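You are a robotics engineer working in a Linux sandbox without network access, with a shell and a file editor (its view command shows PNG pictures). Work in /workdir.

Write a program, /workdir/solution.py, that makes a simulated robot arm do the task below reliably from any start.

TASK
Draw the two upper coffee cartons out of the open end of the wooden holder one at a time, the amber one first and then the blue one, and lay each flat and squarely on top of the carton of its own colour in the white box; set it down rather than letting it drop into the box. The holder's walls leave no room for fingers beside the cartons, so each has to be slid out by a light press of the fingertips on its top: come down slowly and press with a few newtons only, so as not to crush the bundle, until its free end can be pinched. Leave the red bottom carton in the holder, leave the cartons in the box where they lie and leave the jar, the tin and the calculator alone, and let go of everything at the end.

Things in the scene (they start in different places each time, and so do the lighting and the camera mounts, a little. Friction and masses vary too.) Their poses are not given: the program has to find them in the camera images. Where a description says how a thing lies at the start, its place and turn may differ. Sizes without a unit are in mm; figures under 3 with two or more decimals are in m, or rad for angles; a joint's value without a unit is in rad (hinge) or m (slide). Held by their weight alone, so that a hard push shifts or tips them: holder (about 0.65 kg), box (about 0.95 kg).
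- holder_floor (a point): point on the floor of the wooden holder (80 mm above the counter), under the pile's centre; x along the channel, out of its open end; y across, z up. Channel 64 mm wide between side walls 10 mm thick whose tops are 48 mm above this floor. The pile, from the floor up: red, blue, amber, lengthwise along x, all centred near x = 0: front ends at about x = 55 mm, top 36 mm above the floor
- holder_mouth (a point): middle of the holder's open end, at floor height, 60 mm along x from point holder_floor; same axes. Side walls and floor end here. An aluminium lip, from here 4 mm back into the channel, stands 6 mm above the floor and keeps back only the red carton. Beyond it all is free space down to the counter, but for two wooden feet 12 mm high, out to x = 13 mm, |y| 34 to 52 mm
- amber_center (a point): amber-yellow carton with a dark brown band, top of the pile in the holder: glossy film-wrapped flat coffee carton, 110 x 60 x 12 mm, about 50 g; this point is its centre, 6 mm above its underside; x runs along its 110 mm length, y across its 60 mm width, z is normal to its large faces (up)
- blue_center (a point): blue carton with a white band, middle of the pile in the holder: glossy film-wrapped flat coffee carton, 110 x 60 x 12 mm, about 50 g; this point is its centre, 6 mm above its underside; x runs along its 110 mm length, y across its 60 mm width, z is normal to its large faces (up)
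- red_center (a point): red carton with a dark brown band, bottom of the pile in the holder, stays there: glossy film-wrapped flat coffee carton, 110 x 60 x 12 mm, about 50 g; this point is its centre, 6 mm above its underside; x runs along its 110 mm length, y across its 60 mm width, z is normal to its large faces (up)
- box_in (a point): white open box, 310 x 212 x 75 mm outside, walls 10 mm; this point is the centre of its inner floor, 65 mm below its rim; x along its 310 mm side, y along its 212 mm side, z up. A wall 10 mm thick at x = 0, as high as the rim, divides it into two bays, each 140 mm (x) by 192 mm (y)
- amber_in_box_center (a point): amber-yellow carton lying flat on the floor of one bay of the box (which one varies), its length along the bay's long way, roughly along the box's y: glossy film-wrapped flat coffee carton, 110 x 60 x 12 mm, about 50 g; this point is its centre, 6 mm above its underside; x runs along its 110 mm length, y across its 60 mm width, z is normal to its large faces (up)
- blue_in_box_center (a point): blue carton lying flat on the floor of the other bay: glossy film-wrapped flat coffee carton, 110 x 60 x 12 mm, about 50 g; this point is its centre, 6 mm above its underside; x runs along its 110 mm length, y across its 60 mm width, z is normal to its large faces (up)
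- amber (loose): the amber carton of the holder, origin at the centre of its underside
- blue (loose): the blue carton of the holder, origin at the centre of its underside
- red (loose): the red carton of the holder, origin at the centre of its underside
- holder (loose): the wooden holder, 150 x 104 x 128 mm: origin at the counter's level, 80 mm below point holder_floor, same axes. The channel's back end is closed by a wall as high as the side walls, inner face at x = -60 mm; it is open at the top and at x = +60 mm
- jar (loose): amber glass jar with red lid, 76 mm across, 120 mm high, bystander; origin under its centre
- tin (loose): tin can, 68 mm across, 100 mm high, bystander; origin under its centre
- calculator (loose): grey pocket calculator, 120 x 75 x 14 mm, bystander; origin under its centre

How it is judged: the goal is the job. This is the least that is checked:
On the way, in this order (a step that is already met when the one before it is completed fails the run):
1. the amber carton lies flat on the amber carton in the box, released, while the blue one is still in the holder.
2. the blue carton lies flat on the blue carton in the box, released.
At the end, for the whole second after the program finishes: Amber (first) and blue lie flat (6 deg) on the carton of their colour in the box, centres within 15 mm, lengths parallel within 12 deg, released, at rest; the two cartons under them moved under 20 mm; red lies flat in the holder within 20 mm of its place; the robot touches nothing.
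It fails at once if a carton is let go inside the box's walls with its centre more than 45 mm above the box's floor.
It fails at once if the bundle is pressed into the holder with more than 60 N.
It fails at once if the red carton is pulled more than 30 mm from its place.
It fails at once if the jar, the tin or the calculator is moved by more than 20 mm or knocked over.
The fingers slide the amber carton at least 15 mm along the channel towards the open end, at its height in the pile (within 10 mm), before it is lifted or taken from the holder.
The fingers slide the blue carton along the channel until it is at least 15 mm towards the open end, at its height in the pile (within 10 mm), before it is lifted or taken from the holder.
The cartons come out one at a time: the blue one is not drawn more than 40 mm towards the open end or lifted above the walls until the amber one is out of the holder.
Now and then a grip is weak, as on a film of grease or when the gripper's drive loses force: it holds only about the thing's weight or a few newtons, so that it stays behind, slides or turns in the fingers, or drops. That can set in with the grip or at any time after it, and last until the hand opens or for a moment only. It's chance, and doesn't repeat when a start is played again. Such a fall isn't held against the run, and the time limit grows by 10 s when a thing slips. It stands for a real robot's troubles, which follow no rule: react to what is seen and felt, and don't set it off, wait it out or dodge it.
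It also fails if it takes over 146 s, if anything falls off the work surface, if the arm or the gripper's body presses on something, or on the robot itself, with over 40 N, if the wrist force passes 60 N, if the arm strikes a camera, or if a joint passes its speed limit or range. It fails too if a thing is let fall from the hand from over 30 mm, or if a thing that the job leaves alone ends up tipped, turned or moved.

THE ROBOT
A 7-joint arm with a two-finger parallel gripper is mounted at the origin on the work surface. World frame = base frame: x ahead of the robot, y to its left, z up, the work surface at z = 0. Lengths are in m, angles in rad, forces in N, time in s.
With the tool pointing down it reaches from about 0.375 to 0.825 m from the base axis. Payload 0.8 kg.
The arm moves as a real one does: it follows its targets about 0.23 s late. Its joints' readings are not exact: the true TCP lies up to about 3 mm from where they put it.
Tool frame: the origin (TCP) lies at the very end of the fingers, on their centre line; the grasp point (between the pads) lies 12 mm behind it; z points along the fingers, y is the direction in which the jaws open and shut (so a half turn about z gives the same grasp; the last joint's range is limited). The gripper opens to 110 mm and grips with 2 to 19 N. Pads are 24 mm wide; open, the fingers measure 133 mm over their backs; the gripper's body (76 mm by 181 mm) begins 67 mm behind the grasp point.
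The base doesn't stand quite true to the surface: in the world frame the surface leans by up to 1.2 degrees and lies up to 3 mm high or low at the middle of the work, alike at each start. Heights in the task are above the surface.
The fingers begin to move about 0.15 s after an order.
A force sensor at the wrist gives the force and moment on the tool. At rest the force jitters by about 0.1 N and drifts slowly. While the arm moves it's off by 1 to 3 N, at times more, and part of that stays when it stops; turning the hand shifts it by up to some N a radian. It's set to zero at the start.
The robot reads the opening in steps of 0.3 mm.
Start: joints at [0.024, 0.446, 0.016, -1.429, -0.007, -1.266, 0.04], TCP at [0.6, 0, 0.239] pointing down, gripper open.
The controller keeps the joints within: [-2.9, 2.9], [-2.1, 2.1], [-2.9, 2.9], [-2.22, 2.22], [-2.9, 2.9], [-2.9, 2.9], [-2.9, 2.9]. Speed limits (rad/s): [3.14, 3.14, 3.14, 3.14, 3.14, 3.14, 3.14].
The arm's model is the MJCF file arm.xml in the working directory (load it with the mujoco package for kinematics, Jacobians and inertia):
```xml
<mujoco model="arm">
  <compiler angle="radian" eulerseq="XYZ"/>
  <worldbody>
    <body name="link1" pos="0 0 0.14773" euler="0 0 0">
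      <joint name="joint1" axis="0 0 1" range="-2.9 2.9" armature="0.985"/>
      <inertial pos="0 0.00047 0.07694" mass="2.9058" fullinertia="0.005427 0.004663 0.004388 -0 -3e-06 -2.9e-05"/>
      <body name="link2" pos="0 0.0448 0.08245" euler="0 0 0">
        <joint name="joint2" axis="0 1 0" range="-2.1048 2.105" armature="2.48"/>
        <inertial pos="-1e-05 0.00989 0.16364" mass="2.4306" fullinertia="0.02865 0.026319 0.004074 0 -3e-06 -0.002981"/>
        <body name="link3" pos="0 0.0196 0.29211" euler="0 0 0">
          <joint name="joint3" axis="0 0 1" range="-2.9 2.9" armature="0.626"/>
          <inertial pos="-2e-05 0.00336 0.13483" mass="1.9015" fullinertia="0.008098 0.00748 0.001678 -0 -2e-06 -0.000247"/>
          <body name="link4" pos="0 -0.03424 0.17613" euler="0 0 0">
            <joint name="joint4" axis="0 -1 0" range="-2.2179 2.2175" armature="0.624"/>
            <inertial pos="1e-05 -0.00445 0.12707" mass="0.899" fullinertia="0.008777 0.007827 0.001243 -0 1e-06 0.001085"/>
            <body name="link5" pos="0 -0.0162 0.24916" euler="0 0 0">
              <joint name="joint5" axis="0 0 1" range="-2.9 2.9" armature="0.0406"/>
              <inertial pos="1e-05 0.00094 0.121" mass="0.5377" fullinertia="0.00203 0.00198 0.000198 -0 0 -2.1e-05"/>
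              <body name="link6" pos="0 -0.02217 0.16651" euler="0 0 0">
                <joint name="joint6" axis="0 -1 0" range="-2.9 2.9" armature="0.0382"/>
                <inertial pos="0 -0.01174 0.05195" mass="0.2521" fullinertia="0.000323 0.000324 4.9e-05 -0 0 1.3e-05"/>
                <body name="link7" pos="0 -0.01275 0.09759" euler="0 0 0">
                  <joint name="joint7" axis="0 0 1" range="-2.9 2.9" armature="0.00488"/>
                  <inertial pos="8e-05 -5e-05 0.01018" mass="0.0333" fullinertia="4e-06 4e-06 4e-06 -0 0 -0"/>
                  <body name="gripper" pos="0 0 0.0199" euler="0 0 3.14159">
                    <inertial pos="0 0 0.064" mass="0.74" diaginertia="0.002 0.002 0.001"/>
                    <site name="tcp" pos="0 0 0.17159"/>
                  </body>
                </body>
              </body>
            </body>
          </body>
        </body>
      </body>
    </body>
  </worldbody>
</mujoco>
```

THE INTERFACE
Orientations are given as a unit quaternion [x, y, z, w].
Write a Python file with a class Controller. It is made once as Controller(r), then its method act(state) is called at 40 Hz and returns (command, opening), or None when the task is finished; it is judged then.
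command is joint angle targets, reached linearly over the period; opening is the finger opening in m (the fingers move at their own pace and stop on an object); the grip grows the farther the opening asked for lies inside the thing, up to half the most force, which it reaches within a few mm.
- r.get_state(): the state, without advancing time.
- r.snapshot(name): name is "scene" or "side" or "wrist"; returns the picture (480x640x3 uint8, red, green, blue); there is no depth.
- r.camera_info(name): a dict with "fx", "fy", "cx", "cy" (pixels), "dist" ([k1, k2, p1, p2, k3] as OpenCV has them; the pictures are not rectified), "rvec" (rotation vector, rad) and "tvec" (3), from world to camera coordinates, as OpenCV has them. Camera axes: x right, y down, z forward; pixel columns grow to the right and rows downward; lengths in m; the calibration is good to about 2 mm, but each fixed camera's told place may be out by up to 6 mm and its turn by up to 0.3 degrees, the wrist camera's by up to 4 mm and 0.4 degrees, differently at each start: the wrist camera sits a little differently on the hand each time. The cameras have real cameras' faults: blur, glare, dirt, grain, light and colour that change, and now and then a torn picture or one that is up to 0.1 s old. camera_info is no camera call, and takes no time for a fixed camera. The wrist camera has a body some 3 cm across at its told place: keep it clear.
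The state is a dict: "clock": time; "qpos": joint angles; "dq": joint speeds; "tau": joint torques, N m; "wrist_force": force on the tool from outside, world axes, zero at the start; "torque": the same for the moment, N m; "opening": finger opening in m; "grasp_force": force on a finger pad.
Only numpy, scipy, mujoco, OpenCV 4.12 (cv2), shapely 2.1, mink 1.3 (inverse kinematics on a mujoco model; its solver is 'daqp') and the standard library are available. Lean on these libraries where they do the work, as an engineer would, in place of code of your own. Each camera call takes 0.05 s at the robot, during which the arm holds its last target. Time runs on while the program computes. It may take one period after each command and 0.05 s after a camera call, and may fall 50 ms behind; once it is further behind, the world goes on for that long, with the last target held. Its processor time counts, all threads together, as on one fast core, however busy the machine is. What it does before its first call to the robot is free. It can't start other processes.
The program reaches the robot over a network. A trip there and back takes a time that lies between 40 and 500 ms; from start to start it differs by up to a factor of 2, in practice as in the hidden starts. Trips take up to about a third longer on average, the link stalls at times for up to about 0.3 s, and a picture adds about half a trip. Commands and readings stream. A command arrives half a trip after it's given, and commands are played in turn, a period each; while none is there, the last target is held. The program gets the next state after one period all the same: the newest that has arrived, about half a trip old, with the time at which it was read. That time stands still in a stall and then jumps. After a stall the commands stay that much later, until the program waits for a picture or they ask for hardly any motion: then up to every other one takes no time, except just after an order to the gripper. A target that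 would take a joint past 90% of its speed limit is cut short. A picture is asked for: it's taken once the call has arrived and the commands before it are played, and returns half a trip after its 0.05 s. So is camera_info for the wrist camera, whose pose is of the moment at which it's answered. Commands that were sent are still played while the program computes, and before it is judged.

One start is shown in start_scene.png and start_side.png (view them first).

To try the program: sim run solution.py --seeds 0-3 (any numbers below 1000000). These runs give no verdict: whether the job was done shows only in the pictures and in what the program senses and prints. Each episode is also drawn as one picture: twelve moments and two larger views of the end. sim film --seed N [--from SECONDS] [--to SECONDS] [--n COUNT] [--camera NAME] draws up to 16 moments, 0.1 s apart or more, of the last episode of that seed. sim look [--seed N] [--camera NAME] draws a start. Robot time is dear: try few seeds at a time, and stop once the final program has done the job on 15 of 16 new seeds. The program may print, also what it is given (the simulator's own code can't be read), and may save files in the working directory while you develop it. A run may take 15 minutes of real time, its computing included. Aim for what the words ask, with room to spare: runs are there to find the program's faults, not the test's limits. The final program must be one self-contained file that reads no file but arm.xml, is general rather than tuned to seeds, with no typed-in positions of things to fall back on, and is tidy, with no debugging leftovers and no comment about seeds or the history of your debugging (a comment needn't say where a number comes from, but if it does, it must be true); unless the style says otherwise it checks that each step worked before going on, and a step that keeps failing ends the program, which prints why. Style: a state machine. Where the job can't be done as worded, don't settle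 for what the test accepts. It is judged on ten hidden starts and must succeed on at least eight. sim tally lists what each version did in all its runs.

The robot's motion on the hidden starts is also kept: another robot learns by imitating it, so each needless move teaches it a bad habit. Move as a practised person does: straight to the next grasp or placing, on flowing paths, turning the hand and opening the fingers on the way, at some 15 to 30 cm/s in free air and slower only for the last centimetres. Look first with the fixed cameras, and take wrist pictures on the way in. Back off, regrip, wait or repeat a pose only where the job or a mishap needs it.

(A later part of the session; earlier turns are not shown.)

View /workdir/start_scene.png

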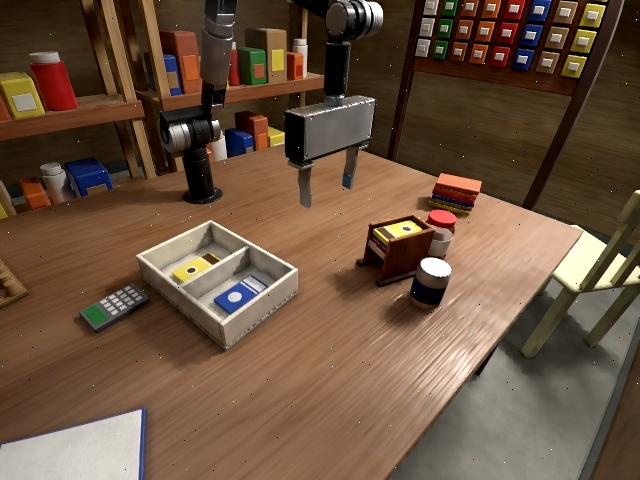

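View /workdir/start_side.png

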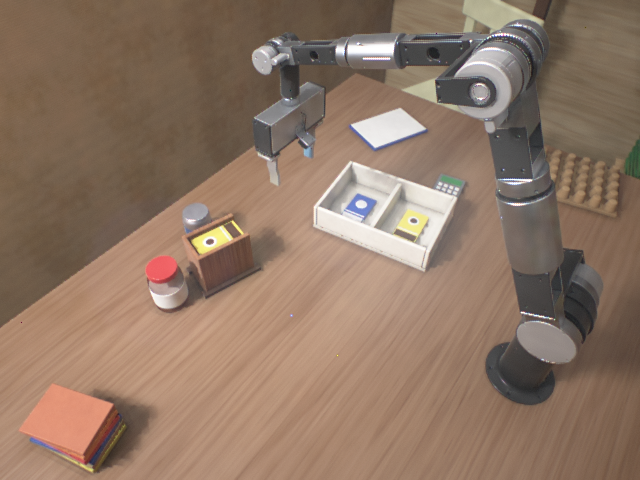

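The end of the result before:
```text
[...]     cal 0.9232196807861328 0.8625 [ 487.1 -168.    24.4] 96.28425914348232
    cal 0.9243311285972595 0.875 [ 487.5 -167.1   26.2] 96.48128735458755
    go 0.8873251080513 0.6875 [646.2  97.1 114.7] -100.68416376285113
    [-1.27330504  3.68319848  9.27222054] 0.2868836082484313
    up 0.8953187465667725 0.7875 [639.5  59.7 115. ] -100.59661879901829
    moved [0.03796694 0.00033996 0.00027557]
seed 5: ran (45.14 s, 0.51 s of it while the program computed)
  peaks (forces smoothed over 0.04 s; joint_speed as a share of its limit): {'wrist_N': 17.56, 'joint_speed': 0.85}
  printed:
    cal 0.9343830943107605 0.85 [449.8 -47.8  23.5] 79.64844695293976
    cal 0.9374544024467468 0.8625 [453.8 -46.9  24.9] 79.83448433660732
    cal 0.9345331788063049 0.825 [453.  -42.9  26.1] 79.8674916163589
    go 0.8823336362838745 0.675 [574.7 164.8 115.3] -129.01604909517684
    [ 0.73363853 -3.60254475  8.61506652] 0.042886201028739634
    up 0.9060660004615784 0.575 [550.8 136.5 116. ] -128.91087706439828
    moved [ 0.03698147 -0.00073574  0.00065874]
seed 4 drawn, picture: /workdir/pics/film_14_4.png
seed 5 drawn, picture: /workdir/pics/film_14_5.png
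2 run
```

```bash
cd /workdir; python -c "import matplotlib" ; cat > pl.py <<'E'
import pickle,glob,numpy as np,cv2,sys
np.set_printoptions(precision=2,suppress=True,linewidth=200)
fs=sorted(glob.glob('data/exp_*'))[-2:]
I=[]
for f in fs:
    L,P=pickle.load(open(f,'rb'));I+=[p[1] for p in P[4:]]
for i,l in enumerate(L):
    if l['tag'] in('near','press','hold','ease','drag','up','down','close','draw','carry','lower','set','open') and i%5==0:
        print(l['tag'],f"{l['clock']:.2f}",l['cmd'][:3]*1e3,(l['tcp'][:3,3]-l['cmd'][:3])*1e3,l['wrist_force'],l['torque']*10,f"{l['opening']*1e3:.1f} {l['grasp_force']:.1f}")
cv2.imwrite('m.png',np.vstack([np.hstack(I[k:k+3]) for k in range(0,12,3)])[:,:,::-1])
E
python pl.py
```

View /workdir/m.png

View /workdir/pics/film_14_4.png

```text
near 16.07 [644.35 120.62 165.97] [-0.05  0.08  0.07] [1.13 3.71 0.15] [ 0.91 -0.09 -0.21] 109.7 0.0
near 16.20 [644.51 120.65 164.84] [-0.21  0.07  1.16] [0.95 3.72 0.11] [ 0.99 -0.3  -0.36] 109.7 0.0
near 16.32 [645.05 120.74 161.16] [-0.72 -0.09  4.83] [ 0.96  3.63 -0.  ] [ 1.   -0.28 -0.26] 109.7 0.0
near 16.45 [645.99 120.89 154.76] [-1.65 -0.24 11.24] [0.97 3.6  0.08] [ 1.3  -0.23 -0.33] 109.7 0.0
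near 16.57 [647.2  121.09 146.49] [-2.86 -0.44 19.51] [1.04 3.49 0.09] [ 1.06 -0.39 -0.3 ] 109.7 0.0
near 16.70 [648.48 121.3  137.75] [-4.12 -0.65 28.26] [1.03 3.59 0.17] [ 1.19 -0.13 -0.43] 109.7 0.0
near 16.82 [649.6  121.48 130.08] [-5.28 -0.84 35.71] [0.92 3.57 0.25] [ 0.92 -0.09 -0.18] 100.0 0.0
near 16.95 [650.39 121.61 124.71] [-5.38 -0.81 39.78] [0.88 3.76 0.44] [ 0.98  0.04 -0.12] 81.7 0.0
near 17.07 [650.76 121.67 122.15] [-3.91 -0.45 39.34] [1.27 4.13 0.53] [ 1.22 -0.31 -0.24] 64.0 0.0
near 17.20 [650.83 121.69 121.69] [-2.   -0.01 34.63] [1.57 3.8  0.86] [ 1.01 -0.36 -0.42] 46.4 0.0
near 17.32 [650.83 121.69 121.69] [-2.06  0.02 26.52] [1.17 4.4  0.82] [ 1.35 -0.43 -0.35] 29.8 0.0
near 17.45 [650.83 121.69 121.69] [-1.74 -0.38 17.  ] [ 1.44  3.75 -0.25] [ 1.2  -0.37 -0.46] 10.7 0.0
near 17.57 [650.83 121.69 121.69] [-1.18 -0.22  9.97] [1.14 4.17 0.3 ] [ 1.22 -0.46 -0.42] 1.0 0.0
near 17.70 [650.83 121.69 121.69] [-0.61 -0.12  4.31] [ 1.66  4.18 -0.01] [ 1.05 -0.26 -0.34] 0.3 0.0
near 17.82 [650.83 121.69 121.69] [-0.24 -0.01  1.62] [1.43 3.81 0.36] [ 1.16 -0.4  -0.52] 0.3 0.0
near 17.94 [650.83 121.69 121.69] [-0.05  0.04  0.7 ] [1.26 4.02 0.04] [ 1.07 -0.26 -0.44] 0.3 0.0
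press 18.07 [650.83 121.69 121.47] [0.04 0.06 0.59] [1.24 3.86 0.29] [ 1.15 -0.11 -0.36] 0.3 0.0
press 18.18 [650.83 121.69 121.09] [0.04 0.06 0.82] [1.23 3.62 0.34] [ 1.09 -0.38 -0.33] 0.3 0.0
press 18.32 [650.83 121.69 120.72] [0.01 0.05 1.07] [1.39 3.69 0.19] [ 1.1  -0.39 -0.29] 0.3 0.0
press 18.45 [650.83 121.69 120.34] [0.01 0.05 1.42] [1.22 3.73 0.23] [ 1.09 -0.27 -0.33] 0.3 0.0
press 18.57 [650.83 121.69 119.97] [-0.01  0.05  1.75] [1.35 3.58 0.14] [ 0.96 -0.45 -0.39] 0.3 0.0
press 18.69 [650.83 121.69 119.59] [-0.02  0.04  2.09] [1.38 3.6  0.32] [ 1.08 -0.34 -0.41] 0.3 0.0
press 18.82 [650.83 121.69 119.22] [-0.01  0.06  2.21] [1.4  3.7  0.01] [ 1.09 -0.22 -0.16] 0.3 0.0
press 18.95 [650.83 121.69 118.84] [-0.01  0.04  2.25] [1.37 3.58 0.35] [ 1.05 -0.12 -0.35] 0.3 0.0
press 19.07 [650.83 121.69 118.47] [-0.03  0.04  2.26] [1.26 3.78 0.33] [ 1.17 -0.2  -0.25] 0.3 0.0
press 19.20 [650.83 121.69 118.09] [-0.02  0.06  2.26] [1.37 3.58 0.21] [ 1.05 -0.24 -0.48] 0.3 0.0
press 19.32 [650.83 121.69 117.72] [-0.03  0.06  2.26] [1.33 3.57 0.27] [ 1.06 -0.3  -0.25] 0.3 0.0
press 19.45 [650.83 121.69 117.34] [-0.01  0.06  2.28] [1.06 3.82 0.12] [ 1.15 -0.24 -0.3 ] 0.3 0.0
press 19.57 [650.83 121.69 116.97] [-0.02  0.06  2.28] [1.28 4.08 0.3 ] [ 0.99 -0.14 -0.45] 0.3 0.0
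press 19.68 [650.83 121.69 116.59] [-0.03  0.06  2.3 ] [1.38 3.88 0.37] [ 1.18 -0.17 -0.19] 0.3 0.0
press 19.82 [650.83 121.69 116.22] [-0.02  0.07  2.27] [1.05 4.01 0.43] [ 1.2  -0.2  -0.35] 0.3 0.0
press 19.94 [650.83 121.69 115.84] [-0.01  0.07  2.31] [1.25 4.22 0.34] [ 1.13 -0.21 -0.49] 0.3 0.0
press 20.07 [650.83 121.69 115.47] [-0.02  0.08  2.27] [1.27 4.01 0.24] [ 1.11 -0.29 -0.35] 0.3 0.0
press 20.18 [650.83 121.69 115.09] [-0.02  0.07  2.33] [1.26 4.05 0.33] [ 1.02 -0.07 -0.35] 0.3 0.0
press 20.32 [650.83 121.69 114.72] [-0.02  0.07  2.27] [1.37 3.92 0.17] [ 1.26 -0.37 -0.39] 0.3 0.0
press 20.45 [650.83 121.69 114.34] [-0.02  0.07  2.27] [1.51 4.2  0.31] [ 1.23 -0.34 -0.19] 0.3 0.0
press 20.57 [650.83 121.69 113.97] [-0.03  0.08  2.25] [1.43 3.99 0.42] [ 1.22 -0.44 -0.3 ] 0.3 0.0
press 20.70 [650.83 121.69 113.59] [-0.01  0.08  2.32] [1.15 4.36 0.96] [ 1.58  0.16 -0.38] 0.3 0.4
press 20.82 [650.83 121.69 113.22] [0.13 0.08 2.68] [0.96 3.85 1.38] [ 1.12  0.46 -0.31] 0.3 0.5
hold 20.94 [650.83 121.69 113.07] [0.24 0.09 2.79] [0.26 3.86 3.33] [ 0.85  1.79 -0.51] 0.3 1.5
hold 21.07 [650.83 121.69 113.07] [0.48 0.1  2.78] [-0.38  4.07  5.05] [ 0.6   2.89 -0.52] 0.3 2.4
hold 21.20 [650.83 121.69 113.07] [0.64 0.12 2.76] [-0.83  3.82  6.49] [ 0.29  3.65 -0.35] 0.3 3.1
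hold 21.32 [650.83 121.69 113.07] [0.8  0.13 2.76] [-0.94  3.49  7.49] [-0.09  4.   -0.73] 0.3 3.5
hold 21.45 [650.83 121.69 113.07] [0.97 0.15 2.73] [-1.19  3.76  8.28] [ 0.3   4.34 -0.85] 0.3 4.0
hold 21.57 [650.83 121.69 113.07] [1.11 0.18 2.73] [-1.38  3.66  8.83] [-0.19  4.53 -0.82] 0.3 4.2
hold 21.70 [650.83 121.69 113.07] [1.19 0.16 2.72] [-1.47  3.78  9.11] [-0.12  4.67 -0.9 ] 0.3 4.3
hold 21.82 [650.83 121.69 113.07] [1.21 0.17 2.73] [-1.28  3.77  9.16] [-0.15  4.69 -0.93] 0.3 4.3
hold 21.94 [650.83 121.69 113.07] [1.22 0.18 2.73] [-1.34  3.79  9.31] [ 0.1   4.78 -0.77] 0.3 4.4
ease 22.07 [650.83 121.69 113.09] [1.21 0.18 2.69] [-1.27  3.68  9.27] [-0.11  4.73 -0.64] 0.3 4.4
ease 22.19 [650.83 121.69 113.22] [1.21 0.18 2.58] [-1.28  3.8   9.24] [-0.31  4.9  -1.04] 0.3 4.4
ease 22.32 [650.83 121.69 113.34] [1.22 0.18 2.46] [-1.53  3.72  9.37] [-0.11  4.74 -0.87] 0.3 4.4
ease 22.45 [650.83 121.69 113.46] [1.22 0.18 2.32] [-1.35  3.96  9.15] [-0.04  4.72 -0.98] 0.3 4.4
ease 22.56 [650.83 121.69 113.59] [1.22 0.2  2.21] [-1.53  3.8   9.21] [-0.    4.78 -0.78] 0.3 4.4
ease 22.69 [650.83 121.69 113.71] [1.23 0.19 2.1 ] [-1.39  3.81  9.11] [ 0.    4.84 -0.61] 0.3 4.4
ease 22.82 [650.83 121.69 113.83] [1.21 0.19 1.96] [-1.56  3.75  9.11] [-0.15  4.63 -0.63] 0.3 4.4
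ease 22.95 [650.83 121.69 113.95] [1.22 0.16 1.84] [-1.34  3.9   9.18] [-0.11  4.92 -0.88] 0.3 4.4
ease 23.07 [650.83 121.69 114.08] [1.23 0.17 1.72] [-1.51  3.8   9.24] [-0.19  4.72 -0.75] 0.3 4.4
ease 23.20 [650.83 121.69 114.2 ] [1.21 0.19 1.59] [-1.33  3.71  9.22] [-0.25  4.73 -0.84] 0.3 4.4
ease 23.32 [650.83 121.69 114.33] [1.22 0.17 1.47] [-1.39  3.87  9.23] [-0.11  4.58 -0.82] 0.3 4.4
ease 23.45 [650.83 121.69 114.45] [1.21 0.19 1.35] [-1.41  3.67  9.32] [-0.09  4.63 -0.85] 0.3 4.4
ease 23.57 [650.83 121.69 114.58] [1.22 0.16 1.22] [-1.32  3.64  9.18] [-0.04  4.7  -0.82] 0.3 4.4
ease 23.70 [650.83 121.69 114.7 ] [1.23 0.17 1.1 ] [-1.34  3.92  9.24] [-0.06  4.76 -0.85] 0.3 4.4
ease 23.82 [650.83 121.69 114.82] [1.22 0.18 0.98] [-1.5   3.85  9.32] [-0.13  4.65 -0.73] 0.3 4.4
ease 23.95 [650.83 121.69 114.94] [1.22 0.18 0.87] [-1.23  3.88  9.14] [-0.01  4.3  -0.6 ] 0.3 4.3
drag 24.07 [650.83 121.68 115.04] [1.22 0.18 0.77] [-0.98  3.78  9.  ] [ 0.26  3.85 -0.74] 0.3 4.2
drag 24.20 [650.77 121.35 115.04] [1.28 0.51 0.78] [-0.73  3.88  8.66] [ 0.07  3.4  -0.66] 0.3 4.1
drag 24.31 [650.49 119.88 115.04] [1.55 2.   0.77] [-0.47  3.96  8.7 ] [ 0.21  2.96 -0.72] 0.3 4.1
drag 24.45 [649.93 116.9  115.04] [2.11 4.97 0.76] [-0.23  4.08  8.49] [ 0.26  2.44 -0.69] 0.3 4.0
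drag 24.57 [649.09 112.44 115.04] [2.93 9.42 0.75] [-0.15  4.02  8.29] [ 0.26  1.81 -0.58] 0.3 3.9
drag 24.70 [648.04 106.89 115.04] [ 3.99 14.97  0.76] [0.33 4.16 8.3 ] [ 0.42  1.38 -0.64] 0.3 3.9
drag 24.82 [646.89 100.8  115.04] [ 5.13 21.04  0.77] [0.47 4.04 8.24] [ 0.41  1.2  -0.65] 0.3 3.8
drag 24.94 [645.77  94.86 115.04] [ 6.25 27.    0.77] [0.39 4.09 8.13] [ 0.23  1.31 -0.66] 0.3 3.8
drag 25.07 [644.79  89.68 115.04] [ 7.23 32.14  0.74] [0.43 6.59 9.52] [ 5.42  1.34 -0.85] 0.3 4.6
drag 25.20 [644.06  85.79 115.04] [ 8.17 34.63  0.74] [ 1.13  7.72 11.19] [ 6.9   0.71 -0.57] 0.3 5.6
drag 25.32 [643.61  83.42 115.04] [ 8.   33.32  0.81] [ 0.84  7.44 10.98] [ 7.57  0.6  -0.61] 0.3 5.6
drag 25.45 [643.43  82.48 115.04] [ 7.23 29.1   0.86] [ 0.86  8.15 11.  ] [ 7.62  0.59 -0.75] 0.3 5.7
drag 25.57 [643.41  82.38 115.04] [ 6.21 23.42  0.91] [ 1.1   7.81 11.38] [ 7.99  0.9  -0.69] 0.3 5.8
drag 25.70 [643.41  82.38 115.04] [ 5.18 17.72  1.  ] [ 1.26  8.01 11.86] [ 8.01  0.92 -0.77] 0.3 5.9
drag 25.82 [643.41  82.38 115.04] [ 4.27 12.72  1.06] [ 1.09  7.96 11.93] [ 8.08  1.18 -0.71] 0.3 6.0
drag 25.93 [643.41  82.38 115.04] [3.65 9.3  1.11] [ 0.67  8.29 12.06] [ 8.41  1.22 -0.78] 0.3 6.0
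drag 26.06 [643.41  82.38 115.04] [3.16 6.67 1.12] [ 0.84  8.44 11.87] [ 8.4   1.41 -0.76] 0.3 6.1
drag 26.19 [643.41  82.38 115.04] [2.92 5.3  1.16] [ 1.08  8.34 12.06] [ 8.51  1.24 -0.73] 0.3 6.1
up 26.32 [643.41  82.38 116.04] [2.83 4.83 0.16] [ 0.88  8.37 11.97] [ 8.37  1.26 -0.55] 0.3 6.1
up 26.45 [643.41  82.38 122.6 ] [ 2.8   4.71 -6.41] [ 0.77  8.34 11.9 ] [ 8.52  1.39 -0.78] 0.3 6.1
up 26.57 [643.41  82.38 132.48] [  2.8    4.67 -16.28] [ 0.88  8.3  11.96] [ 8.49  1.17 -0.76] 0.3 6.1
up 26.70 [643.41  82.38 139.05] [  2.79   4.68 -22.86] [ 0.8   8.42 11.78] [ 8.46  1.31 -0.59] 0.3 6.1
up 26.81 [643.41  82.37 140.04] [  2.8    4.68 -23.84] [ 0.75  8.43 11.95] [ 8.46  1.06 -0.85] 0.3 6.1
up 26.94 [643.    80.18 140.03] [  3.21   6.86 -23.82] [ 1.07  8.4  10.8 ] [ 8.32  0.7  -0.81] 0.3 5.6
up 27.07 [641.42  71.82 139.98] [  3.94  13.96 -23.67] [2.04 5.09 2.78] [ 2.28 -1.87 -0.39] 0.3 1.3
up 27.19 [638.78  57.82 139.91] [  2.97  25.73 -21.49] [ 1.43  4.55 -0.17] [ 1.17 -0.3  -0.31] 0.3 0.0
up 27.32 [635.78  41.93 139.82] [  3.39  39.91 -13.72] [1.59 4.22 0.  ] [ 0.97 -0.08 -0.44] 0.3 0.0
up 27.44 [633.31  28.83 139.75] [ 7.79 52.79 -5.97] [ 1.01  3.75 -0.26] [ 0.97 -0.27 -0.32] 0.3 0.0
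up 27.57 [631.99  21.8  139.71] [10.39 59.35 -1.87] [1.13 3.9  0.11] [ 1.17 -0.23 -0.58] 7.3 0.0
up 27.70 [631.73  20.47 139.7 ] [11.19 57.46 -0.05] [1.22 4.29 0.03] [ 1.22 -0.37 -0.25] 23.9 0.0
up 27.82 [631.73  20.47 139.7 ] [12.21 49.35  2.54] [1.47 3.79 1.02] [ 1.21 -0.61 -0.39] 41.5 0.0
up 27.93 [631.73  20.47 139.7 ] [ 9.45 38.2   2.03] [1.26 4.15 0.79] [ 1.2  -0.09 -0.35] 57.1 0.0
up 28.07 [631.73  20.47 139.7 ] [ 5.4  22.67  0.96] [ 0.81  4.42 -0.3 ] [ 0.94 -0.17 -0.33] 76.1 0.0
up 28.20 [631.73  20.47 139.7 ] [2.5 9.9 0.5] [ 1.02  3.71 -0.44] [ 0.86 -0.37 -0.48] 84.4 0.0
down 29.15 [631.74  20.47 138.97] [-0.03 -0.34  0.76] [1.27 4.02 0.04] [ 1.08 -0.42 -0.17] 85.1 0.0
down 29.27 [631.79  20.46 135.15] [-0.07 -0.37  4.59] [1.21 3.87 0.13] [ 0.86 -0.36 -0.29] 85.1 0.0
down 29.40 [631.87  20.45 128.01] [-0.16 -0.35 11.72] [1.2  3.82 0.05] [ 1.23 -0.27 -0.24] 85.1 0.0
down 29.52 [631.97  20.43 119.35] [-0.26 -0.34 20.36] [1.17 3.61 0.04] [ 0.86 -0.12 -0.29] 85.1 0.0
down 29.65 [632.06  20.41 111.73] [-0.32  0.11 27.96] [ 1.15  4.04 -0.14] [ 1.05  0.04 -0.32] 85.1 0.0
down 29.77 [632.11  20.4  107.17] [-0.23  0.16 32.52] [ 1.02  3.66 -0.05] [ 0.99 -0.17 -0.38] 85.1 0.0
down 29.90 [632.13  20.4  105.98] [-0.09  0.18 33.07] [1.17 3.49 0.26] [ 0.81 -0.28 -0.31] 85.1 0.0
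down 30.02 [632.13  20.4  105.98] [ 0.3   0.21 30.92] [1.28 3.29 0.68] [ 1.17 -0.22 -0.32] 85.1 0.0
down 30.15 [632.13  20.4  105.98] [ 0.24  0.26 23.64] [1.03 4.   0.25] [ 1.  -0.2 -0.2] 85.1 0.0
close 30.27 [632.13  20.4  105.98] [-0.08  0.3  14.54] [1.34 4.25 0.01] [ 1.25 -0.61 -0.2 ] 85.1 0.0
close 30.40 [632.13  20.4  105.98] [-0.23  0.32  7.04] [ 1.23  3.96 -0.58] [ 0.97 -0.41 -0.23] 85.1 0.0
close 30.52 [632.13  20.4  105.98] [-0.2   0.37  2.6 ] [1.34 3.97 0.01] [ 0.91 -0.35 -0.31] 85.1 0.0
close 30.64 [632.13  20.4  105.98] [-0.07  0.39  0.95] [ 1.21  4.36 -0.06] [ 0.95 -0.22 -0.38] 85.1 0.0
close 30.77 [632.13  20.4  105.98] [0.06 0.39 0.42] [1.54 4.2  0.07] [ 1.19 -0.39 -0.37] 85.1 0.0
close 30.90 [632.13  20.4  105.98] [0.07 0.41 0.2 ] [1.27 4.26 0.05] [ 1.3  -0.33 -0.42] 84.8 0.0
close 31.02 [632.13  20.4  105.98] [0.06 0.4  0.09] [ 1.12  4.23 -0.06] [ 1.13 -0.16 -0.39] 72.0 0.0
close 31.15 [632.13  20.4  105.98] [0.05 0.4  0.04] [1.17 4.07 0.02] [ 1.02 -0.32 -0.41] 59.9 9.5
close 31.27 [632.13  20.4  105.98] [0.05 0.4  0.03] [ 1.19  4.07 -0.12] [ 1.12 -0.09 -0.28] 59.9 9.5
close 31.40 [632.13  20.4  105.98] [0.06 0.4  0.02] [ 1.14  3.94 -0.28] [ 1.23 -0.07 -0.28] 59.9 1.8
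close 31.52 [632.13  20.4  105.98] [0.08 0.34 0.03] [ 1.07  4.   -0.21] [ 1.39 -0.1  -0.36] 59.9 1.7
close 31.65 [632.13  20.4  105.98] [0.08 0.31 0.03] [ 1.13  4.13 -0.05] [ 1.31 -0.15 -0.22] 59.9 1.7
draw 32.59 [632.09  20.2  105.98] [ 0.09  0.47 -0.21] [ 1.22  3.76 -0.02] [ 1.01 -0.6  -0.38] 59.9 1.7
draw 32.71 [631.54  17.26 106.09] [ 0.64  3.4  -0.35] [ 1.24  3.92 -0.05] [ 0.96 -0.64 -0.3 ] 59.9 1.7
draw 32.83 [630.04   9.24 106.38] [ 2.14 11.42 -0.62] [1.39 3.78 0.03] [ 0.95 -0.56 -0.36] 59.9 1.7
draw 32.97 [627.62  -3.71 106.84] [ 4.57 24.38 -1.09] [1.28 3.9  0.04] [ 0.97 -0.43 -0.43] 59.9 1.7
draw 33.09 [624.62 -19.71 107.42] [ 7.55 40.38 -1.67] [1.25 3.82 0.06] [ 1.09 -0.55 -0.29] 59.9 1.7
draw 33.21 [621.57 -36.02 108.  ] [10.61 56.69 -2.25] [ 1.24  3.97 -0.05] [ 1.02 -0.53 -0.4 ] 59.9 1.7
draw 33.34 [619.   -49.76 108.5 ] [12.92 70.12 -2.94] [1.4  4.28 0.28] [ 1.65 -0.81 -0.2 ] 59.9 1.7
draw 33.47 [617.3  -58.84 108.83] [13.51 75.69 -4.29] [ 1.32  4.32 -0.06] [ 1.46 -0.75 -0.27] 59.9 1.7
draw 33.58 [616.58 -62.7  108.96] [12.58 71.91 -5.61] [ 1.15  4.09 -0.46] [ 1.41 -0.45 -0.39] 59.9 1.7
draw 33.72 [616.5  -63.15 108.98] [10.48 58.97 -4.29] [1.82 4.11 0.86] [ 1.51 -0.49 -0.31] 59.9 1.7
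draw 33.83 [616.5  -63.15 108.98] [ 8.41 45.71 -2.75] [ 1.56  4.54 -0.21] [ 1.2  -0.27 -0.17] 47.4 0.0
draw 33.97 [616.5  -63.15 108.98] [ 5.3  27.69 -1.33] [1.25 3.4  0.25] [ 0.83 -0.5  -0.5 ] 45.0 0.0
draw 34.08 [616.5  -63.15 108.98] [ 3.03 15.49 -0.67] [ 0.95  3.52 -0.49] [ 1.11 -0.26 -0.21] 45.0 0.0
carry 34.22 [616.49 -63.16 108.98] [ 1.23  6.09 -0.26] [1.34 3.51 0.07] [ 0.95 -0.1  -0.39] 45.0 0.0
carry 35.17 [615.54 -64.14 109.  ] [0.9  0.67 0.01] [ 1.08  3.99 -0.16] [ 0.99 -0.41 -0.27] 45.0 0.0
carry 35.29 [611.3  -68.49 109.1 ] [ 5.13  5.02 -0.11] [ 1.18  3.94 -0.12] [ 1.09 -0.37 -0.43] 45.0 0.0
carry 35.42 [602.56 -77.47 109.29] [13.87 13.98 -0.28] [ 1.27  4.07 -0.22] [ 1.19 -0.22 -0.49] 45.0 0.0
carry 35.53 [589.28 -91.13 109.59] [27.16 27.63 -0.58] [ 1.24  3.83 -0.14] [ 0.99 -0.21 -0.28] 45.0 0.0
carry 35.67 [ 572.31 -108.57  109.97] [44.12 45.09 -0.97] [ 1.3   3.93 -0.45] [ 1.07 -0.22 -0.25] 45.0 0.0
carry 35.79 [ 553.14 -128.27  110.4 ] [63.15 64.53 -1.4 ] [ 1.49  4.16 -0.22] [ 1.1  -0.33 -0.36] 45.0 0.0
carry 35.92 [ 533.59 -148.36  110.84] [81.   82.96 -1.84] [ 1.63  3.98 -0.26] [ 1.29 -0.42 -0.36] 45.0 0.0
carry 36.03 [ 515.54 -166.91  111.25] [94.81 97.09 -2.13] [ 2.12  4.25 -0.13] [ 1.21 -0.38 -0.45] 45.0 0.0
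carry 36.17 [ 500.64 -182.23  111.58] [100.57 102.8   -2.18] [ 1.86  3.7  -0.44] [ 1.13 -0.61 -0.38] 45.0 0.0
carry 36.28 [ 490.03 -193.14  111.82] [ 99.45 101.29  -2.04] [1.78 4.36 0.78] [ 1.32 -0.3  -0.44] 45.0 0.0
carry 36.42 [ 484.06 -199.26  111.95] [88.3  89.42 -1.66] [1.07 3.58 0.46] [ 1.17 -0.25 -0.44] 45.0 0.0
carry 36.53 [ 482.03 -201.35  112.  ] [73.25 73.7  -1.23] [0.58 3.95 0.21] [ 1.15 -0.21 -0.46] 45.0 0.0
carry 36.67 [ 481.9  -201.48  112.  ] [53.27 53.07 -0.71] [0.41 3.57 0.33] [ 0.91 -0.07 -0.57] 45.0 0.0
carry 36.79 [ 481.9  -201.48  112.  ] [35.65 35.11 -0.33] [0.5  3.86 0.59] [ 0.81 -0.05 -0.38] 45.0 0.0
carry 36.92 [ 481.9  -201.48  112.  ] [20.88 20.23 -0.01] [ 0.83  4.01 -0.06] [ 0.94 -0.05 -0.54] 45.0 0.0
carry 37.04 [ 481.9  -201.48  112.  ] [10.05  9.47  0.17] [ 0.85  3.71 -1.  ] [ 0.72 -0.03 -0.43] 45.0 0.0
lower 38.10 [ 481.9  -201.48  111.95] [0.01 0.01 0.06] [ 0.72  3.58 -0.19] [ 0.92 -0.04 -0.36] 45.0 0.0
lower 38.22 [ 481.9  -201.48  110.09] [-0.  -0.   1.9] [ 0.81  3.43 -0.31] [ 0.87 -0.12 -0.26] 45.0 0.0
lower 38.34 [ 481.9  -201.48  104.03] [0.01 0.   7.97] [ 0.89  3.56 -0.25] [ 1.02 -0.11 -0.43] 45.0 0.0
lower 38.48 [ 481.9  -201.48   93.49] [ 0.01  0.   18.52] [ 0.8   3.36 -0.25] [ 0.88 -0.24 -0.48] 45.0 0.0
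lower 38.60 [ 481.9  -201.48   79.86] [-0.   -0.   32.15] [ 0.71  3.45 -0.33] [ 0.81 -0.13 -0.38] 45.0 0.0
lower 38.73 [ 481.9  -201.48   65.46] [-0.   -0.   46.54] [ 0.81  3.36 -0.32] [ 1.04 -0.18 -0.2 ] 45.0 0.0
lower 38.85 [ 481.9  -201.48   52.82] [ 0.3  -0.14 59.1 ] [ 0.47  3.41 -0.33] [ 0.92 -0.2  -0.32] 45.0 0.0
lower 38.97 [ 481.9  -201.48   43.98] [ 0.58 -0.21 66.99] [ 0.41  3.35 -0.1 ] [ 1.01  0.   -0.28] 45.0 0.0
lower 39.10 [ 481.9  -201.48   39.74] [ 0.81 -0.25 64.94] [1.23 3.24 0.38] [ 0.97 -0.06 -0.23] 45.0 0.0
lower 39.23 [ 481.9  -201.48   39.  ] [ 0.52 -0.05 54.49] [0.2  3.52 0.51] [ 0.88 -0.02 -0.57] 45.0 0.0
lower 39.34 [ 481.9  -201.48   39.  ] [ 0.3   0.14 41.86] [ 0.52  3.41 -0.02] [ 0.78  0.14 -0.35] 45.0 0.0
lower 39.48 [ 481.9  -201.48   39.  ] [ 0.12  0.33 27.13] [ 0.38  3.22 -0.53] [ 1.07 -0.06 -0.59] 45.0 0.0
lower 39.60 [ 481.9  -201.48   39.  ] [-0.01  0.34 15.23] [ 0.94  3.55 -0.55] [ 0.97 -0.26 -0.24] 45.0 0.0
lower 39.73 [ 481.9  -201.48   39.  ] [-0.05  0.31  6.85] [ 0.94  3.58 -0.27] [ 0.96 -0.19 -0.44] 45.0 0.0
lower 39.85 [ 481.9  -201.48   39.  ] [0.02 0.25 2.46] [ 0.63  3.43 -0.  ] [ 0.86 -0.06 -0.12] 45.0 0.0
lower 39.98 [ 481.9  -201.48   39.  ] [0.2  0.15 0.93] [0.55 3.73 0.24] [ 1.13  0.03 -0.34] 45.0 0.0
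set 40.10 [ 481.9  -201.48   38.62] [0.29 0.1  0.81] [0.34 3.42 0.22] [ 0.91 -0.13 -0.29] 45.0 0.0
set 40.21 [ 481.9  -201.48   38.  ] [0.33 0.21 1.22] [0.5  3.42 0.05] [ 1.11 -0.07 -0.5 ] 45.0 0.0
set 40.35 [ 481.9  -201.48   37.37] [0.25 0.28 1.72] [0.46 3.27 0.18] [ 0.91  0.   -0.32] 45.0 0.0
set 40.48 [ 481.9  -201.48   36.75] [0.1  0.1  2.31] [0.36 3.2  0.25] [ 1.04 -0.15 -0.25] 45.0 0.0
set 40.60 [ 481.9  -201.48   36.12] [0.06 0.07 2.9 ] [0.49 3.18 0.23] [ 0.92 -0.09 -0.19] 45.0 0.0
set 40.73 [ 481.9  -201.48   35.5 ] [0.07 0.07 3.44] [0.53 3.1  0.17] [ 0.74  0.01 -0.22] 45.0 0.0
set 40.85 [ 481.9  -201.48   34.87] [0.05 0.06 3.67] [0.56 3.   0.17] [ 0.74  0.14 -0.19] 45.0 0.0
set 40.98 [ 481.9  -201.48   34.25] [0.02 0.04 3.73] [0.71 3.35 0.1 ] [ 0.84 -0.04 -0.29] 45.0 0.0
set 41.10 [ 481.9  -201.48   33.62] [0.01 0.05 3.74] [ 0.44  3.17 -0.05] [ 0.86 -0.08 -0.21] 45.0 0.0
set 41.22 [ 481.9  -201.48   33.  ] [ 0.   -0.01  3.81] [ 0.46  3.06 -0.05] [ 0.98  0.03 -0.17] 45.0 0.0
set 41.35 [ 481.9  -201.48   32.37] [ 0.01 -0.    3.78] [0.72 2.96 0.08] [ 0.88 -0.15 -0.33] 45.0 0.0
set 41.48 [ 481.9  -201.48   31.75] [-0.   -0.01  3.78] [ 0.63  3.   -0.16] [ 0.8  -0.13 -0.39] 45.0 0.0
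set 41.60 [ 481.9  -201.48   31.12] [0.02 0.02 3.78] [ 0.6   3.2  -0.08] [ 0.86 -0.26 -0.4 ] 45.0 0.0
set 41.73 [ 481.9  -201.48   30.5 ] [ 0.01 -0.    3.78] [0.6  3.18 0.03] [ 0.7   0.04 -0.26] 45.0 0.0
set 41.85 [ 481.9  -201.48   29.87] [0.02 0.02 3.78] [0.81 3.23 0.07] [ 0.64 -0.2  -0.35] 45.0 0.0
set 41.98 [ 481.9  -201.48   29.25] [0.02 0.01 3.78] [0.62 3.3  0.32] [ 0.78 -0.11 -0.36] 45.0 0.0
set 42.10 [ 481.9  -201.48   28.62] [0.03 0.01 3.77] [0.45 3.22 0.1 ] [ 0.98 -0.15 -0.43] 45.0 0.0
set 42.22 [ 481.9  -201.48   28.  ] [0.02 0.03 3.81] [0.52 3.32 0.41] [ 1.25  0.02 -0.38] 45.0 0.0
set 42.35 [ 481.9  -201.48   27.37] [-0.09 -0.15  3.8 ] [0.62 3.16 0.53] [ 0.91 -0.1  -0.29] 45.0 0.0
set 42.48 [ 481.9  -201.48   26.75] [-0.08 -0.12  3.79] [0.72 3.31 0.33] [ 0.8  -0.   -0.36] 45.0 0.0
set 42.60 [ 481.9  -201.48   26.12] [-0.07 -0.11  3.79] [0.53 3.05 0.4 ] [ 1.03 -0.14 -0.45] 45.0 0.0
set 42.72 [ 481.9  -201.48   25.5 ] [-0.08 -0.1   3.84] [1.02 3.08 0.4 ] [ 0.64 -0.11 -0.45] 45.0 0.0
set 42.84 [ 481.9  -201.48   24.87] [-0.06 -0.09  3.83] [1.   3.31 0.34] [ 0.77 -0.11 -0.55] 45.0 0.0
set 42.97 [ 481.9  -201.48   24.25] [-0.06 -0.09  3.83] [ 0.89  3.39 -0.06] [ 0.92 -0.18 -0.53] 45.0 0.0
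set 43.08 [ 481.9  -201.48   23.62] [-0.05 -0.09  3.89] [1.01 3.41 0.1 ] [ 0.8  -0.13 -0.26] 45.0 0.0
set 43.22 [ 481.9  -201.48   23.  ] [-0.05 -0.08  3.83] [ 0.55  3.14 -0.14] [ 0.81 -0.17 -0.33] 45.0 0.0
set 43.35 [ 481.9  -201.48   22.87] [ 0.13 -0.13  3.7 ] [-0.28  3.92  3.4 ] [ 1.76  0.63 -0.2 ] 45.0 1.8
set 43.48 [ 481.9  -201.48   22.87] [ 0.42 -0.26  3.62] [-0.99  4.49  7.34] [2.52 0.56 0.14] 45.0 3.8
set 43.60 [ 481.9  -201.48   22.87] [ 0.74 -0.39  3.57] [-1.01  4.82 10.25] [3.85 0.66 0.28] 45.0 5.1
set 43.71 [ 481.9  -201.48   22.87] [ 0.99 -0.52  3.52] [-1.61  5.17 12.57] [4.09 0.8  0.36] 45.0 6.3
set 43.85 [ 481.9  -201.48   22.87] [ 1.36 -0.68  3.46] [-2.02  5.25 15.51] [4.35 0.87 0.46] 45.0 7.9
set 43.98 [ 481.9  -201.48   22.87] [ 1.59 -0.77  3.42] [-2.23  5.28 17.04] [4.73 0.86 0.44] 45.0 8.6
open 44.09 [ 481.9  -201.48   22.87] [ 1.68 -0.82  3.4 ] [-2.2   5.51 17.24] [5.06 0.93 0.71] 45.0 8.8
open 44.23 [ 481.9  -201.48   22.87] [ 1.73 -0.85  3.4 ] [-2.31  5.38 17.47] [5.02 0.79 0.63] 45.0 8.9
open 44.34 [ 481.9  -201.48   22.87] [ 1.74 -0.83  3.4 ] [-2.45  5.57 17.63] [4.9  0.77 0.36] 45.0 8.9
open 44.46 [ 481.9  -201.48   22.87] [ 1.72 -0.84  3.4 ] [-2.26  5.53 17.54] [5.15 0.87 0.62] 45.0 8.9
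open 44.60 [ 481.9  -201.48   22.87] [ 1.73 -0.84  3.4 ] [-2.33  5.53 17.69] [4.98 1.01 0.6 ] 45.0 8.9
open 44.73 [ 481.9  -201.48   22.87] [ 1.74 -0.84  3.4 ] [-2.16  5.68 17.74] [4.89 0.99 0.76] 45.0 8.9
open 44.83 [ 481.9  -201.48   22.87] [ 1.86 -1.34  3.36] [-1.75  3.65 16.51] [ 1.56 -0.48  0.48] 52.6 8.4
open 44.98 [ 481.9  -201.48   22.87] [ 1.87 -1.57  3.26] [-1.79  3.39 15.42] [ 1.43 -2.12  0.28] 71.3 7.8
open 45.10 [ 481.9  -201.48   23.05] [ 1.88 -1.56  3.06] [-1.92  3.57 15.72] [ 1.29 -2.15  0.23] 74.7 7.9
open 45.23 [ 481.9  -201.48   28.74] [ 1.88 -1.57 -2.62] [-1.86  3.6  15.71] [ 1.36 -1.98  0.09] 75.1 7.9
open 45.33 [ 481.9  -201.48   44.89] [  1.87  -1.57 -18.77] [-1.91  3.47 15.58] [ 1.34 -2.16  0.33] 75.1 7.9
open 45.48 [ 481.9  -201.48   67.55] [  1.88  -1.57 -41.43] [-1.9   3.5  15.61] [ 1.47 -2.12  0.43] 75.1 7.9
open 45.60 [ 481.9  -201.48   88.47] [  1.88  -1.57 -62.36] [-1.95  3.41 15.59] [ 1.34 -2.09  0.16] 75.1 7.9
open 45.72 [ 481.9  -201.48  100.49] [  1.87  -1.56 -74.37] [-1.79  3.57 15.7 ] [ 1.48 -1.99  0.32] 75.1 7.9
open 45.85 [ 481.9  -201.48  102.87] [  1.83  -1.55 -76.73] [ 0.9   2.   13.51] [-0.93 -6.67 -0.42] 75.1 6.8
open 45.98 [ 481.9  -201.48  102.87] [ -2.52   0.15 -74.31] [ 0.51  3.5  -0.62] [ 0.91 -0.42 -0.41] 75.1 0.0
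open 46.09 [ 481.9  -201.48  102.87] [ -5.65   1.16 -62.  ] [ 0.12  3.42 -0.44] [ 0.75 -0.03 -0.27] 75.1 0.0
open 46.23 [ 481.9  -201.48  102.87] [ -4.18   0.41 -39.71] [ 0.51  3.08 -0.07] [ 0.87 -0.27 -0.52] 75.1 0.0
open 46.35 [ 481.9  -201.48  102.87] [ -3.54   0.17 -21.25] [0.17 3.18 0.15] [ 0.87 -0.18 -0.67] 75.1 0.0
Traceback (most recent call last):
  File "<string>", line 1, in <module>
    import matplotlib
ModuleNotFoundError: No module named 'matplotlib'
```

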